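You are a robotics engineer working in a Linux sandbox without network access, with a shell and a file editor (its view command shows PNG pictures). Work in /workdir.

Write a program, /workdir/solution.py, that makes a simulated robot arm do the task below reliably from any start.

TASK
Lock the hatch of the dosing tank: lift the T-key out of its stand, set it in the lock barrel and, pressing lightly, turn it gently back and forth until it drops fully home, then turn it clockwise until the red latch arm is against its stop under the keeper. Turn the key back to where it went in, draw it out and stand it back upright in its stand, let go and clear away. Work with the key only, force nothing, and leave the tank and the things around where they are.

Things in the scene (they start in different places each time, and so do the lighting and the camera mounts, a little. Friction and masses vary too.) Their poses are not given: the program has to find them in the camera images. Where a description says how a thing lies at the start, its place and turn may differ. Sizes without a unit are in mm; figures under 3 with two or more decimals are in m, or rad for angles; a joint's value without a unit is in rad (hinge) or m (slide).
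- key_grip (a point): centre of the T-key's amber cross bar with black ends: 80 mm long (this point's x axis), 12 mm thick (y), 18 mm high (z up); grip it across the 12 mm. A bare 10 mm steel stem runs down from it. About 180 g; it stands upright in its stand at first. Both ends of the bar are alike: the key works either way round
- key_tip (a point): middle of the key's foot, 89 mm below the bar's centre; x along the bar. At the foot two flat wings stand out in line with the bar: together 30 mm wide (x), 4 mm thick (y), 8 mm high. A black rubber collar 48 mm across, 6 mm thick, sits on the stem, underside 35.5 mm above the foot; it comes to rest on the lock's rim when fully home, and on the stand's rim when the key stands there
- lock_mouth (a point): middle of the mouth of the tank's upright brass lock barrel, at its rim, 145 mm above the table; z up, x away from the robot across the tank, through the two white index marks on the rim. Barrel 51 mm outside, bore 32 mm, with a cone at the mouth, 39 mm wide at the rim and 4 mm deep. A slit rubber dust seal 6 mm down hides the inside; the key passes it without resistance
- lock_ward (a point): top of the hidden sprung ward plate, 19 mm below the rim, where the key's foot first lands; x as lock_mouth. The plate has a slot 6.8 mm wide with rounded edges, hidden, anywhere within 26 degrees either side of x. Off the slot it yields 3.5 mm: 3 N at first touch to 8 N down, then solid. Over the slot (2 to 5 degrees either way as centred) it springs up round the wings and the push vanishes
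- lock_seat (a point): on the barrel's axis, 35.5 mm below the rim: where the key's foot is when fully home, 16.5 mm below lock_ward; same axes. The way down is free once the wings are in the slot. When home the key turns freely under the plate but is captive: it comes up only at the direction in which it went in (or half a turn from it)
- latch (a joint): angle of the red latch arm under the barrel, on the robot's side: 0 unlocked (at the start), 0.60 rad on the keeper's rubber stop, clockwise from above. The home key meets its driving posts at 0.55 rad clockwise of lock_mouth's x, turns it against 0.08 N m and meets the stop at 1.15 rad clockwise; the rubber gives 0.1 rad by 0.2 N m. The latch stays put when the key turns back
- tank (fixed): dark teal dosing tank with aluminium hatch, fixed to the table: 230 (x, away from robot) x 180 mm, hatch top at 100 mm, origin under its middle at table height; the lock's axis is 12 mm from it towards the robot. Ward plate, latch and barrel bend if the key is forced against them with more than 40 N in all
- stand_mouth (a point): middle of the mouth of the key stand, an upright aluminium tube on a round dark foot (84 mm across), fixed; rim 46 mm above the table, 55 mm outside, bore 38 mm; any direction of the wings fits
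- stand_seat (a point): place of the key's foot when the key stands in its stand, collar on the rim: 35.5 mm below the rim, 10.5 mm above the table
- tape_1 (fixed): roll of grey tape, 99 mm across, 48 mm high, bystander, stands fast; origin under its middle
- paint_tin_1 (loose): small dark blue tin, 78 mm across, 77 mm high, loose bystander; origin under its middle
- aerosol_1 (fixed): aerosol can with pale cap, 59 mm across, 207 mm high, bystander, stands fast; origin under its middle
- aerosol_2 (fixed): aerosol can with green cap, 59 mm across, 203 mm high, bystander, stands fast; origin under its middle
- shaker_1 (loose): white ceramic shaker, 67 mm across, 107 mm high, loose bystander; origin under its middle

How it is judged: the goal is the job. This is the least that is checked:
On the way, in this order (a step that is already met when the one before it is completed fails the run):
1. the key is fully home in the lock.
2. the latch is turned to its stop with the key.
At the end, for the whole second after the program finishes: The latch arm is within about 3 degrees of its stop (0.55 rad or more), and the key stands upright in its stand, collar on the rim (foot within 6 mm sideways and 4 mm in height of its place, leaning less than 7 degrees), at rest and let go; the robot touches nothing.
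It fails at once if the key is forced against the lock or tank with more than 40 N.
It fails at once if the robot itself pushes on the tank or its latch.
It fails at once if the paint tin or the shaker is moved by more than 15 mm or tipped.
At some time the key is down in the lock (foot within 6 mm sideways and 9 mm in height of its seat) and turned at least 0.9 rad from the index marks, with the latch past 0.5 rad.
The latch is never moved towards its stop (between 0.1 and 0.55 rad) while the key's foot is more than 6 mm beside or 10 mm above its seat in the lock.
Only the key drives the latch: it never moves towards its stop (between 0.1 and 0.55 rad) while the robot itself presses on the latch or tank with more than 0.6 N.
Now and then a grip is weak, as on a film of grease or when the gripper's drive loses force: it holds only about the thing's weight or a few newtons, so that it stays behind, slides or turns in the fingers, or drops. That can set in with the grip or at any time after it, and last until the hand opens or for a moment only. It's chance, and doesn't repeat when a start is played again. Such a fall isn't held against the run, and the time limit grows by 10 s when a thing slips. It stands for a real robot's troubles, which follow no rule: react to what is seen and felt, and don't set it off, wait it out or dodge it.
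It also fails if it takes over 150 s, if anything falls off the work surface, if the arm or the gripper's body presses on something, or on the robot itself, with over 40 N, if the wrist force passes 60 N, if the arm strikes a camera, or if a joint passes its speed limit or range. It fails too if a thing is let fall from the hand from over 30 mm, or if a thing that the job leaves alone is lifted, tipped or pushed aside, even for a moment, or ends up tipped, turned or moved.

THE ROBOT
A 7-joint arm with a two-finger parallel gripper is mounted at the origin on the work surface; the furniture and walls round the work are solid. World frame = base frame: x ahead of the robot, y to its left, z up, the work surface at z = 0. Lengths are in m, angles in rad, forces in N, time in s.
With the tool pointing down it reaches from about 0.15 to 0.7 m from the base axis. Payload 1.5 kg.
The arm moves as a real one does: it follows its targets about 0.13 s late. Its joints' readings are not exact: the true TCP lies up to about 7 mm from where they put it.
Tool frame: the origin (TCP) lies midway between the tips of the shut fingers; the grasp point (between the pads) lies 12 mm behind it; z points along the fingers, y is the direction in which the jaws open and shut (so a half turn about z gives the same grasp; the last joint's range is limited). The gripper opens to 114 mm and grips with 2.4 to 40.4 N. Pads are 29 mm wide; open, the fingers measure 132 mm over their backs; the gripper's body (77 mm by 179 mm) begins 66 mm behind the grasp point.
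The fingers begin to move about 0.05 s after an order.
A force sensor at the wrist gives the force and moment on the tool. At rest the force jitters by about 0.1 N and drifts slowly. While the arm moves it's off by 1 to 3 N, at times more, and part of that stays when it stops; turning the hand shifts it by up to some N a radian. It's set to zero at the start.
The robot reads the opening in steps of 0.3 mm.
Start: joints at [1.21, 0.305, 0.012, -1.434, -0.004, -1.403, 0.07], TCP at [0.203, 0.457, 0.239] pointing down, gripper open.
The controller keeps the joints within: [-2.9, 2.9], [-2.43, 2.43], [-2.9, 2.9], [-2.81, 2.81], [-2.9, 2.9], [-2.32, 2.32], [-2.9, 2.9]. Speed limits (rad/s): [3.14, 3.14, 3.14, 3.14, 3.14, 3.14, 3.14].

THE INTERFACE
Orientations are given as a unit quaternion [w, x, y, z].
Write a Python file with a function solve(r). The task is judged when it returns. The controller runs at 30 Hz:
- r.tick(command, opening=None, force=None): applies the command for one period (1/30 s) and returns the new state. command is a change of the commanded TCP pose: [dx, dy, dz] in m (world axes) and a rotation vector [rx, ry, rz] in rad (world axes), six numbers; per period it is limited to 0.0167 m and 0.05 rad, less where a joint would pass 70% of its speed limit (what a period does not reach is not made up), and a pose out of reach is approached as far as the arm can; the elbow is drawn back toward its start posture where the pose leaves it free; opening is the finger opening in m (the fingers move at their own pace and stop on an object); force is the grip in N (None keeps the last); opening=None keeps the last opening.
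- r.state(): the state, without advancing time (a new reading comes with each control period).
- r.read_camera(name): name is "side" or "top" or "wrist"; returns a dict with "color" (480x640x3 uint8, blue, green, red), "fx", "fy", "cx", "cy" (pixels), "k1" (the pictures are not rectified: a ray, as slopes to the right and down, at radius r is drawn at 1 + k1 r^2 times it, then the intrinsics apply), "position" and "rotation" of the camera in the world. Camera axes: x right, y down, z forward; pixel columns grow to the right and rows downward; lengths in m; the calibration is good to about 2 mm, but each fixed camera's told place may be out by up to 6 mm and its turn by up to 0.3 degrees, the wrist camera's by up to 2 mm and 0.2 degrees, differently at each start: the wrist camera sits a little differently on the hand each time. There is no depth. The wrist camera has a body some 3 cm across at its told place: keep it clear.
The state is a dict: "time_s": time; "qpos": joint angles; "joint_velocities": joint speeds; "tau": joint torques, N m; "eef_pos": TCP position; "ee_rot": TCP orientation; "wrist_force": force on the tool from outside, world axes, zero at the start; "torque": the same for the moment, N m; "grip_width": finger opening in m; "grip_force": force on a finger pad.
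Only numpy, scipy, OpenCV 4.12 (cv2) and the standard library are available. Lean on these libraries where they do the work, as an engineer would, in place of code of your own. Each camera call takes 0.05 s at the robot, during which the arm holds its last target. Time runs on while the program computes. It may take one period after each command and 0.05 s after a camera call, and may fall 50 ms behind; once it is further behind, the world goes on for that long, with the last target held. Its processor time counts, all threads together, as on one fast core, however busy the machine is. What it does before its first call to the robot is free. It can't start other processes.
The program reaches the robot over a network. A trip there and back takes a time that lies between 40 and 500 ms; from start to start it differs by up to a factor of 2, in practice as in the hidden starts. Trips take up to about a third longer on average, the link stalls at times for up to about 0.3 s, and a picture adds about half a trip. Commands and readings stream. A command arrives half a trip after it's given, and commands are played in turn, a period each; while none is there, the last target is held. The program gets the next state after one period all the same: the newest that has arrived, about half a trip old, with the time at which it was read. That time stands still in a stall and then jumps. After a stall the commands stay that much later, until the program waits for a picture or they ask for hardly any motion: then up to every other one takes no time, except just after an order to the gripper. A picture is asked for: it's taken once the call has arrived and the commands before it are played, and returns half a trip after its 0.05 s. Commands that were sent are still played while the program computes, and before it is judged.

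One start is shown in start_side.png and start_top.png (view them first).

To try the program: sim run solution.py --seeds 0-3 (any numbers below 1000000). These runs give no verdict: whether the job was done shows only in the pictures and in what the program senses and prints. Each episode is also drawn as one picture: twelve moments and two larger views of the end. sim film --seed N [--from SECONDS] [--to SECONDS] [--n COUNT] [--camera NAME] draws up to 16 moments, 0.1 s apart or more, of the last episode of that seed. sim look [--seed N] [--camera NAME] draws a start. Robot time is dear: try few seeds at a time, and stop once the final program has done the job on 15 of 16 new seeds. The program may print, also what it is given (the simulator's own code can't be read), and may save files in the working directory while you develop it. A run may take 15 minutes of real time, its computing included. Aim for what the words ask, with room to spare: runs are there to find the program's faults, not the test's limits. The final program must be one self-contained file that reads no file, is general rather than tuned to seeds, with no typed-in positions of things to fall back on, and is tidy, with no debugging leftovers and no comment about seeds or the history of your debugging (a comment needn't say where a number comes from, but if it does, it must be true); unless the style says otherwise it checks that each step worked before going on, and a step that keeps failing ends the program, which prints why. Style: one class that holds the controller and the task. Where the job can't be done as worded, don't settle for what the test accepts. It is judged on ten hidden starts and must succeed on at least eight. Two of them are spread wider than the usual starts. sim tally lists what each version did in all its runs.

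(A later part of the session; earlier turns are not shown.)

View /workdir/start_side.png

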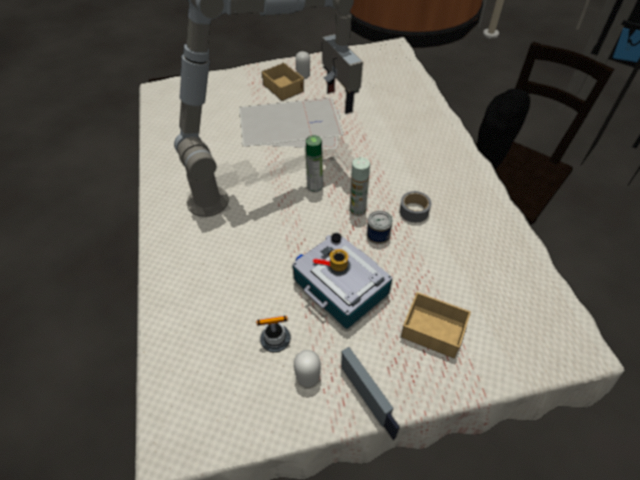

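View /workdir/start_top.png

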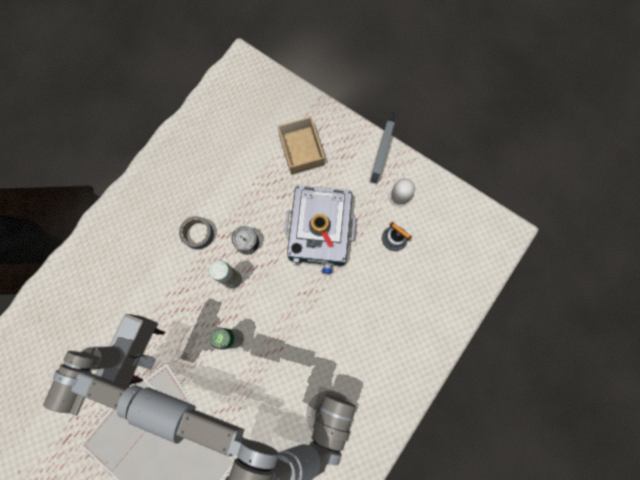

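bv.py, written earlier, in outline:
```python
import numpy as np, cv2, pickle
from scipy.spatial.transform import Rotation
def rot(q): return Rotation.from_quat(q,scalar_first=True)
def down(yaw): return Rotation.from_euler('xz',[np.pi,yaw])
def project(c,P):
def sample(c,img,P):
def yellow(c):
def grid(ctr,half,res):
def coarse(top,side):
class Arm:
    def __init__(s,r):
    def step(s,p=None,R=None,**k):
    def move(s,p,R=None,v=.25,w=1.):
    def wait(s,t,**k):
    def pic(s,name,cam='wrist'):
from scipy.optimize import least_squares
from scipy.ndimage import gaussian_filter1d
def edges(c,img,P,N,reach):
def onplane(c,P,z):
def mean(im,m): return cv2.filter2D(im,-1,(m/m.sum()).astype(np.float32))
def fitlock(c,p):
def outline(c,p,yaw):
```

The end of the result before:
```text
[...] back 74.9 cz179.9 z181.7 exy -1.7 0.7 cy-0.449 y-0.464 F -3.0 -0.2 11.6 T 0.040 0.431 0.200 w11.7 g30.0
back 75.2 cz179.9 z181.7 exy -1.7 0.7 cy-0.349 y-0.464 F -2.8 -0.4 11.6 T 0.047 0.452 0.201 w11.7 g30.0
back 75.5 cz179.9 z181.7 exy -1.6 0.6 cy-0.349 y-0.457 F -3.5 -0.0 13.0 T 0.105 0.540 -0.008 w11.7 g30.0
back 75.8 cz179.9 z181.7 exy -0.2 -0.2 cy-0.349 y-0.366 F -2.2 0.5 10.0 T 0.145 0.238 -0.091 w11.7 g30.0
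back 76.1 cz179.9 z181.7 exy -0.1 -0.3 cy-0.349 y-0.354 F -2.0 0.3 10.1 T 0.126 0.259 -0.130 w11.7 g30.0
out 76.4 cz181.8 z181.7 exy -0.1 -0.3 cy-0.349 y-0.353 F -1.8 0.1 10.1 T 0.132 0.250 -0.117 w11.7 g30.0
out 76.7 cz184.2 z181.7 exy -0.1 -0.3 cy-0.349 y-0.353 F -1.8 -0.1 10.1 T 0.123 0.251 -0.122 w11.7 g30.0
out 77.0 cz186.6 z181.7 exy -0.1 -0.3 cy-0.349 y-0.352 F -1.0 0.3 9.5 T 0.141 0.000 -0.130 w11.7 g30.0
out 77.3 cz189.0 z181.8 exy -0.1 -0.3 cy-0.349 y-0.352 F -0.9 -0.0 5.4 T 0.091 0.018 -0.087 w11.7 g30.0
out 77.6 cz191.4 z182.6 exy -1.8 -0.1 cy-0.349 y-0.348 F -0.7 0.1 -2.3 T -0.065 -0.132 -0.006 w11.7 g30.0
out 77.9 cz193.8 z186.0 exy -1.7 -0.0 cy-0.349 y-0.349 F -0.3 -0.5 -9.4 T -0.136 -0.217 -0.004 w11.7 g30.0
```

```bash
cd /workdir; python3 -c "
from bv import *
import glob
P,L=pickle.load(open(glob.glob('d/p2*')[0],'rb'))
ims=[cv2.resize(P[k]['color'][180:440,170:430],None,fx=2.2,fy=2.2,interpolation=cv2.INTER_CUBIC) for k in ('pre','grip','lift','over','home')]+[cv2.resize(P['overS']['color'][170:300,270:400],None,fx=4.4,fy=4.4,interpolation=cv2.INTER_CUBIC)]
cv2.imwrite('v.png',(255*(np.vstack([np.hstack(ims[:3]),np.hstack(ims[3:])])/255)**.6).astype(np.uint8))
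"
```

View /workdir/v.png

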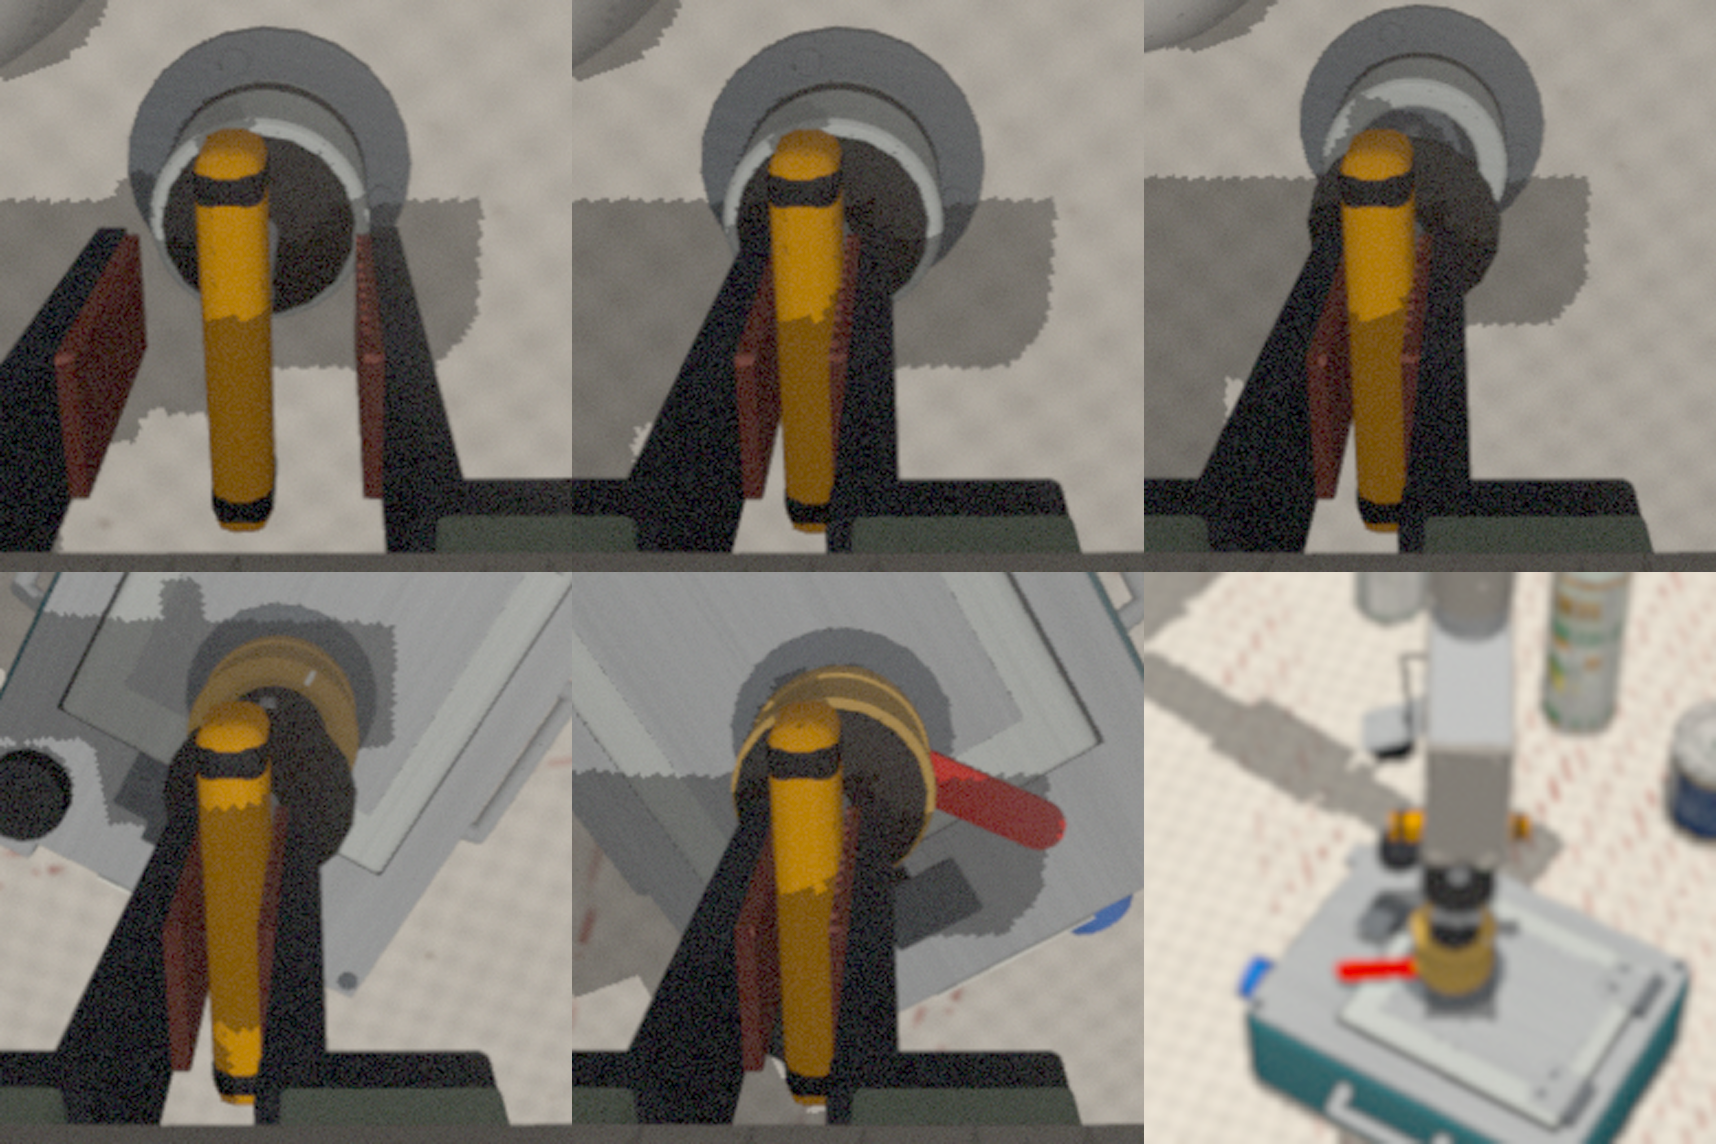

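```bash
cd /workdir; cat > part1.py <<'E'
"""Lock the dosing tank's hatch with the T-key and put the key back in its stand.

Units are m, rad, N and s. Poses are 4x4 matrices. The key's frame is key_grip. The hand's frame
has z up the fingers and coincides with the key's frame when the key is gripped as intended.
"""
import itertools

import cv2
import numpy as np
from scipy.ndimage import gaussian_filter1d
from scipy.optimize import least_squares
from scipy.spatial.transform import Rotation

# Key
KEY_LENGTH = 0.089              # bar centre to foot
BAR_HALF = np.array([0.040, 0.006, 0.009])
BAR_ROUNDING = 0.005
BAND_X = 0.031                  # where the black ends begin
COLLAR_RADIUS = 0.024
COLLAR_Z = -0.0505              # mid-plane, from the bar centre
COLLAR_HALF = 0.003

# Lock, tank and stand; angles count anticlockwise from the index marks
RIM_Z = 0.145
RIM_RADIUS = 0.0255
BORE_RADIUS = 0.016
CONE_DEPTH = 0.004
WARD_Z = RIM_Z - 0.019
HOME_Z = RIM_Z - 0.0355
SLOT_RANGE = np.radians(26)
STOP_ANGLE = -1.15
LATCH_Z = 0.112
TANK_TOP = 0.100
TANK_HALF = np.array([0.115, 0.090])
LOCK_OFFSET = 0.012
STAND_RIM_Z = 0.046
STAND_SEAT_Z = 0.0105
STAND_RADIUS = 0.0275
STAND_FOOT_RADIUS = 0.042

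X, Y, Z = np.eye(3)


# ---------------------------------------------------------------- geometry

def pose(position=(0, 0, 0), yaw=0.0, pitch=0.0, roll=0.0):
    return poses(np.array([[*position, yaw, pitch, roll]]))[0]


def poses(rows):
    """Poses from rows of x, y, z, yaw, pitch, roll."""
    out = np.tile(np.eye(4), (len(rows), 1, 1))
    out[:, :3, :3] = Rotation.from_euler("ZYX", rows[:, 3:]).as_matrix()
    out[:, :3, 3] = rows[:, :3]
    return out


def pose_grid(x=(0,), y=(0,), z=(0,), yaw=(0,), pitch=(0,), roll=(0,)):
    return poses(np.array(list(itertools.product(x, y, z, yaw, pitch, roll)), float))


def span(half, step):
    return np.arange(-half, half + step / 2, step)


def apply(frame, points):
    return points @ np.swapaxes(frame[..., :3, :3], -1, -2) + frame[..., None, :3, 3]


def difference(start, end):
    """Shift and rotation vector, in world axes, from one pose to another."""
    return end[:3, 3] - start[:3, 3], Rotation.from_matrix(end[:3, :3] @ start[:3, :3].T).as_rotvec()


def yaw_of(frame):
    return np.arctan2(frame[1, 0], frame[0, 0])


def lean_of(frame):
    return np.arccos(np.clip(frame[2, 2], -1, 1))


def nearest_half_turn(yaw, reference):
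    return reference + (yaw - reference + np.pi / 2) % np.pi - np.pi / 2


def unit(vectors):
    return vectors / np.linalg.norm(vectors, axis=-1, keepdims=True)


def radial(angles):
    return np.stack([np.cos(angles), np.sin(angles), np.zeros_like(angles)], axis=-1)


def level_grid(centre, half, step):
    x, y = np.meshgrid(span(half, step), span(half, step))
    return np.dstack([x, y, np.zeros_like(x)]) + centre


# ---------------------------------------------------------------- vision

def prepare(shot):
    """A camera reading with its pose as a matrix and with colour cues that shadows hardly change."""
    blue, green, red = cv2.split(cv2.GaussianBlur(shot["color"].astype(np.float32), (0, 0), 0.6))
    frame = pose(shot["position"])
    frame[:3, :3] = Rotation.from_quat(shot["rotation"], scalar_first=True).as_matrix()
    return dict(shot, pose=frame,
                yellow=2 * (np.minimum(red, green) - blue) / (red + blue + 30),
                amber=(np.minimum(0.7 * red, green) - blue) / (green + blue + 20),
                red=(red - green - 1.5 * np.abs(green - blue)) / (red + green + 30),
                dark=-0.5 * np.log(red + green + blue + 30))


def project(view, points):
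    local = (points - view["pose"][:3, 3]) @ view["pose"][:3, :3]
    u, v = local[..., 0] / local[..., 2], local[..., 1] / local[..., 2]
    stretch = 1 + view["k1"] * np.minimum(u * u + v * v, 2)
    return np.stack([u * stretch * view["fx"] + view["cx"], v * stretch * view["fy"] + view["cy"]], axis=-1)


def ray(view, pixel):
    matrix = np.array([[view["fx"], 0, view["cx"]], [0, view["fy"], view["cy"]], [0, 0, 1]])
    slopes = cv2.undistortPoints(np.array([[pixel]], float), matrix, np.array([view["k1"], 0, 0, 0]))
    return unit(view["pose"][:3, :3] @ np.append(slopes, 1))


def sample(view, cue, points):
    """A cue's values at a two-dimensional array of world points."""
    pixels = project(view, points).astype(np.float32)
    return cv2.remap(view[cue], pixels, None, cv2.INTER_LINEAR, borderMode=cv2.BORDER_REPLICATE)


def find_edges(view, cue, points, normals, reach):
    """Where the cue falls most steeply along each normal, and whether that fall is distinct."""
    steps = span(reach, 0.0001)
    profiles = sample(view, cue, points[:, None] + normals[:, None] * steps[:, None])
    slopes = gaussian_filter1d(profiles, 5, axis=1, order=1)
    return points + normals * steps[slopes.argmin(axis=1), None], slopes.min(axis=1) < -0.005


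def fit_circles(centre, rings):
    """Common centre of level circles, given as (edge points, radius), and the share of points on them."""
    def misfit(xy):
        return np.concatenate([np.linalg.norm(p[:, :2] - xy, axis=1) - radius for p, radius in rings]) * 1000

    fit = least_squares(misfit, centre[:2], loss="cauchy", f_scale=0.5, x_scale=0.001)
    return np.append(fit.x, centre[2]), np.mean(np.abs(fit.fun) < 1)


def spot_barrel(views, centre, half, step):
    """The place at rim height that looks most like a brass ring in all the views."""
    radius = np.linalg.norm(level_grid(0, 0.045, step), axis=2)
    zones = (radius > BORE_RADIUS) & (radius < RIM_RADIUS), radius < 0.012, radius > 0.035
    places = level_grid(centre, half, step)
    scores = []
    for view in views:
        plan = sample(view, "yellow", places)
        ring, hole, around = (cv2.filter2D(plan, -1, zone / zone.sum()) for zone in zones)
        scores.append(ring - np.maximum(hole, around))
    return places.reshape(-1, 3)[np.sum(scores, axis=0).argmax()]


def measure_lock(view, guess):
    """The lock's mouth and the direction of its index marks, from a close view."""
    mouth = spot_barrel([view], guess, 0.07, 0.001)
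    out = radial(np.radians(np.arange(0, 360, 4)))
    far = out[out @ (mouth - view["pose"][:3, 3]) > 0]
    for reach in (0.004, 0.002):
        bore, _ = find_edges(view, "yellow", mouth + out * BORE_RADIUS - CONE_DEPTH * Z, -out, reach)
        rim, _ = find_edges(view, "yellow", mouth + far * RIM_RADIUS, far, reach)
        mouth, support = fit_circles(mouth, [(bore, BORE_RADIUS), (rim, RIM_RADIUS)])
    if support < 0.7:
        raise RuntimeError("the lock's mouth is not to be seen")
    angles = np.radians(np.arange(-90, 90, 0.25))
    radii = np.outer([-1, 1], np.linspace(0.021, 0.024, 7)).reshape(-1, 1)
    brass = sample(view, "yellow", mouth + radial(angles)[:, None] * radii).mean(axis=1)
    return mouth, angles[gaussian_filter1d(brass, 6, mode="wrap").argmin()]


def measure_stand(view, guess):
    """The stand's axis at table height, from the near half of its dark foot; None if unclear."""
    centre = np.append(guess[:2], 0)
    out = radial(np.radians(np.arange(0, 360, 3)))
    near = out[out @ (centre - view["pose"][:3, 3]) < 0]
    for reach in (0.006, 0.003, 0.002):
        edge, _ = find_edges(view, "dark", centre + near * STAND_FOOT_RADIUS, near, reach)
        centre, support = fit_circles(centre, [(edge, STAND_FOOT_RADIUS)])
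    return centre if support > 0.7 else None


def spot_bar(views, lock):
    """Centre of the most amber bar-sized patch that two views agree on."""
    patches = []
    for view in views:
        found = []
        for level in (0.2, 0.3, 0.4, 0.5, 0.6):
            count, labels, stats, centres = cv2.connectedComponentsWithStats(np.uint8(view["amber"] > level))
            for i in 1 + np.flatnonzero(stats[1:, cv2.CC_STAT_AREA] > 25):
                left, top, width, height, _ = stats[i]
                pixels = np.argwhere(labels[top:top + height, left:left + width] == i)
                sides = np.sqrt(12 * np.abs(np.linalg.eigvalsh(np.cov(pixels.T)))) / view["fx"]
                found.append((ray(view, centres[i]), sides, level))
        patches.append(found)
    eyes = [view["pose"][:3, 3] for view in views]
    best_score, best = -np.inf, None
    for pair in itertools.product(*patches):
        rays, sides, levels = map(np.array, zip(*pair))
        ranges = np.linalg.lstsq(np.c_[rays[0], -rays[1]], eyes[1] - eyes[0], rcond=None)[0]
        points = eyes + rays * ranges[:, None]
        centre, gap = points.mean(axis=0), np.linalg.norm(points[0] - points[1])
        widths, lengths = (sides * ranges[:, None]).T
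        on_barrel = np.linalg.norm((centre - lock)[:2]) < RIM_RADIUS + 0.005 and centre[2] < RIM_Z + 0.015
        bar_sized = widths.max() < 0.028 and 0.035 < lengths.min() and lengths.max() < 0.105
        score = sum(levels) - gap / 0.05 - np.abs(lengths - 2 * BAND_X).sum() / 0.1
        if gap < 0.025 and -0.02 < centre[2] < 0.24 and bar_sized and not on_barrel and score > best_score:
            best_score, best = score, centre
    if best is None:
        raise RuntimeError("the key is not to be seen")
    return best


def key_outline(view, keys):
    """For each key pose, the edges of bar sides, black ends and collar as the view sees them.

    Returns (cue, points, outward normals) for the three parts, in the key's frame.
    """
    eye = np.einsum("nji,nj->ni", keys[:, :3, :3], view["pose"][:3, 3] - keys[:, :3, 3])[:, None]
    facing = unit(eye * (Y + Z))
    across = np.cross(X, facing)

    side_normals = across * np.repeat([-1, 1], 12)[:, None]
    sides = (np.tile(np.linspace(-0.027, 0.027, 12), 2)[:, None] * X
             + np.sign(side_normals) * (BAR_HALF - BAR_ROUNDING) + side_normals * BAR_ROUNDING)

    along = np.repeat([-1, 1], 5)[:, None] * X
    ends = along * BAND_X + unit(facing + across * np.tile(span(0.4, 0.2), 2)[:, None]) * BAR_HALF

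    out = radial(np.radians(np.arange(0, 360, 10)))
    sight = eye - out * COLLAR_RADIUS - COLLAR_Z * Z
    collar_normals = unit(np.cross(np.cross(Z, out), sight)) * np.sign(sight[..., 2:])
    collar = out * COLLAR_RADIUS + (COLLAR_Z + COLLAR_HALF * np.sign(collar_normals[..., 2:])) * Z
    return [("amber", sides, side_normals), ("amber", ends, np.broadcast_to(along, ends.shape)),
            ("dark", collar, collar_normals)]


def key_contrast(views, keys, margin):
    """How well each key pose's outline shows in the views, from 0 to 1, for each of its parts."""
    scores = np.zeros((len(keys), 3))
    for view in views:
        for part, (cue, points, normals) in enumerate(key_outline(view, keys)):
            inside, outside = (sample(view, cue, apply(keys, points + normals * m)) for m in (-margin, margin))
            scores[:, part] += np.tanh((inside - outside) / 0.3).mean(axis=1)
    return scores / len(views)


def best_key(views, keys):
    return keys[(key_contrast(views, keys, 0.002) @ [2, 1, 2]).argmax()]


def refine_key(views, key, free):
    """Fit a key pose to the edges; free picks from x, y, z, yaw, pitch, roll in the key's frame."""
    basis = np.diag([0.001] * 3 + [0.02] * 3)[list(free)]
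    for reach in (0.003, 0.002, 0.0015):
        matches = []
        for view in views:
            for cue, (points,), (normals,) in key_outline(view, key[None]):
                outward = normals @ key[:3, :3].T
                edge, seen = find_edges(view, cue, apply(key, points), outward, reach)
                pixels = project(view, edge[seen])
                directions = unit(project(view, edge[seen] + 0.001 * outward[seen]) - pixels)
                matches.append((view, points[seen], pixels, directions))

        def misfit(change):
            trial = key @ poses(change[None] @ basis)[0]
            errors = [((project(v, apply(trial, p)) - px) * d).sum(axis=1) for v, p, px, d in matches]
            return np.concatenate(errors + [0.05 * change])

        change = least_squares(misfit, np.zeros(len(basis)), loss="soft_l1", f_scale=0.5, max_nfev=8).x
        key = key @ poses(change[None] @ basis)[0]
    return key


def key_shows(views, key):
    sides, ends, collar = key_contrast(views, key[None], 0.0015)[0]
    return sides > 0.45 and ends > 0.25 and collar > 0.08
E
cat > t1.py <<'E'
from part1 import *
import pickle,glob,time
np.set_printoptions(precision=4,suppress=True,linewidth=170)
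def show(k): return np.r_[k[:3,3]*1e3,Rotation.from_matrix(k[:3,:3]).as_euler('ZYX',degrees=True)].round(1)
def tool(s):
    T=pose(s['eef_pos']); T[:3,:3]=Rotation.from_quat(s['ee_rot'],scalar_first=True).as_matrix(); return T@pose((0,0,-.018),roll=np.pi)
if __name__=='__main__':
  for f in sorted(glob.glob('d/p[012]*')):
    P=pickle.load(open(f,'rb')); P=P if isinstance(P,dict) else P[0]
    t=time.process_time(); V=[prepare(P[k]) for k in('top','side')]; lock=spot_barrel(V,np.array([.2,0,RIM_Z]),.7,.003); bar=spot_bar(V,lock); print(f,lock,bar,time.process_time()-t)
    for k in P:
        if k[0]=='L': print(k,measure_lock(prepare(P[k]),lock))
        if k[0]=='K' or k=='pre':
            t=time.process_time();v=[prepare(P[k])]; key=best_key(v,pose([*bar[:2],.0995])@pose_grid(x=span(.018,.003),y=span(.018,.003),yaw=span(np.pi/2,.1)))
            key=refine_key(v,key,(0,1,3)); t=time.process_time()-t;print(k,show(key),show(refine_key(v,key,(0,1,2,3))),key_contrast(v,key[None],.0015),measure_stand(v[0],key[:3,3]),'%.2f'%t)
            xs=span(.04,.0001); pr=gaussian_filter1d(sample(v[0],'amber',apply(key,xs[:,None]*X+.009*Z)[None])[0],4,order=1); print('   band',xs[60+pr[60:200].argmax()],xs[600+pr[600:740].argmin()])
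        if k in('grip','lift','over','home','turned'):
            v=[prepare(P[k])]; H=tool(P[k]['s'])
            if k=='grip': key=refine_key(v,key,(0,1,2,3)); ref=np.linalg.inv(H)@key; print('ref',show(ref))
            key=refine_key(v,H@ref,(0,2,4)); print(k,show(np.linalg.inv(H@ref)@key),key_contrast(v,key[None],.0015))
E
python3 t1.py
```

```text
d/p0_23238.pkl [ 0.547 -0.013  0.145] [ 0.562  -0.2669  0.0706] 0.15469529299999996
d/p0_23461.pkl [ 0.574 -0.034  0.145] [ 0.4612 -0.3298  0.1037] 0.1254498719999999
d/p0_24760.pkl [ 0.559 -0.049  0.145] [ 0.4882 -0.3061  0.0989] 0.12739402899999996
d/p0_25428.pkl [ 0.538 -0.058  0.145] [ 0.3955 -0.2664  0.0907] 0.10967818100000004
d/p0_9510.pkl [0.544 0.035 0.145] [ 0.4058 -0.1609  0.0969] 0.10835368900000009
d/p0_99847.pkl [ 0.499 -0.004  0.145] [ 0.4776 -0.4006  0.0811] 0.1117633360000001
d/p1_25428.pkl [ 0.538 -0.058  0.145] [ 0.3955 -0.2665  0.0908] 0.12213138499999987
L0.22 (array([ 0.5452, -0.0567,  0.145 ]), np.float64(-0.17453292519943295))
L0.17 (array([ 0.5446, -0.0566,  0.145 ]), np.float64(-0.17453292519943295))
Ly1.57 (array([ 0.544 , -0.0585,  0.145 ]), np.float64(-0.1832595714594046))
Ly-1.57 (array([ 0.5466, -0.0574,  0.145 ]), np.float64(-0.17016960206944712))
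K18 [ 407.9 -274.5   99.5  -85.1    0.     0. ] [ 409.2 -272.8   88.5  -85.     0.     0. ] [[0.8972 0.9162 0.3783]] [ 0.4122 -0.275   0.    ] 0.09
   band -0.030699999999999734 0.031000000000002033
K13 [ 407.6 -274.4   99.5  -85.4    0.     0. ] [ 409.  -272.5   89.   -85.2    0.     0. ] [[0.9083 0.9187 0.4687]] [ 0.4119 -0.275   0.    ] 0.09
   band -0.030699999999999734 0.031000000000002033
Ky [ 405.7 -273.9   99.5  -85.8    0.     0. ] [ 405.2 -273.9   98.1  -85.9    0.     0. ] [[0.8789 0.9091 0.5372]] [ 0.4096 -0.2745  0.    ] 0.09
   band -0.030999999999999743 0.030800000000002027
d/p1_99847.pkl [ 0.499 -0.004  0.145] [ 0.4778 -0.4006  0.0814] 0.11381887599999985
L0.22 (array([ 0.5076, -0.0042,  0.145 ]), np.float64(-0.09599310885968812))
L0.17 (array([ 0.5069, -0.004 ,  0.145 ]), np.float64(-0.09599310885968812))
Ly1.57 (array([ 0.5058, -0.0046,  0.145 ]), np.float64(-0.10035643198967395))
Ly-1.57 (array([ 0.5077, -0.0052,  0.145 ]), np.float64(-0.0916297857297023))
K18 [ 484.8 -403.4   99.5  -10.8    0.     0. ] [ 484.6 -403.3   98.4  -10.9    0.     0. ] [[0.9603 0.9784 0.7627]] [ 0.4875 -0.4005  0.    ] 0.09
   band -0.03119999999999975 0.031000000000002033
K13 [ 484.5 -403.2   99.5  -11.2    0.     0. ] [ 484.2 -403.    98.   -11.1    0.     0. ] [[0.9679 0.9886 0.7682]] [ 0.4873 -0.4003  0.    ] 0.08
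   band -0.03129999999999975 0.031000000000002033
Ky [ 485.2 -404.3   99.5  -11.1    0.     0. ] [ 485.5 -403.9   98.1  -11.1    0.     0. ] [[0.9713 0.9831 0.5777]] [ 0.4877 -0.4014  0.    ] 0.10
   band -0.03149999999999976 0.03120000000000204
d/p2_23238.pkl [ 0.547 -0.013  0.145] [ 0.5621 -0.2669  0.071 ] 0.10374505499999964
L1 (array([ 0.5435, -0.0128,  0.145 ]), np.float64(0.16580627893946132))
L2 (array([ 0.5491, -0.0083,  0.145 ]), np.float64(0.17889624832941878))
K [ 565.9 -270.5   99.5  -18.1    0.     0. ] [ 566.1 -270.6   99.6  -18.1    0.     0. ] [[0.9565 0.9389 0.5435]] [ 0.5675 -0.2709  0.    ] 0.09
   band -0.03149999999999976 0.03090000000000203
pre [ 565.5 -269.9   99.5  -18.1    0.     0. ] [ 566.1 -270.3  101.7  -18.     0.     0. ] [[0.9374 0.9293 0.5294]] [ 0.5671 -0.2706  0.    ] 0.09
   band -0.03229999999999978 0.030800000000002027
ref [-2.2  2.8  0.7  0.5 -0.   0.2]
grip [-0.1 -0.  -0.1 -0.  -0.5  0. ] [[0.7676 0.9546 0.4532]]
lift [ 0.  0. -0. -0. -1.  0.] [[0.7359 0.9711 0.35  ]]
over [-0.1  0.   0.3 -0.  -0.4  0. ] [[0.7648 0.9864 0.3346]]
home [-0.1  0.  -0.1 -0.  -0.6  0. ] [[0.7497 0.962  0.3794]]
turned [-0.1  0.  -0.1  0.  -0.4  0. ] [[0.7598 0.9752 0.3812]]
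```

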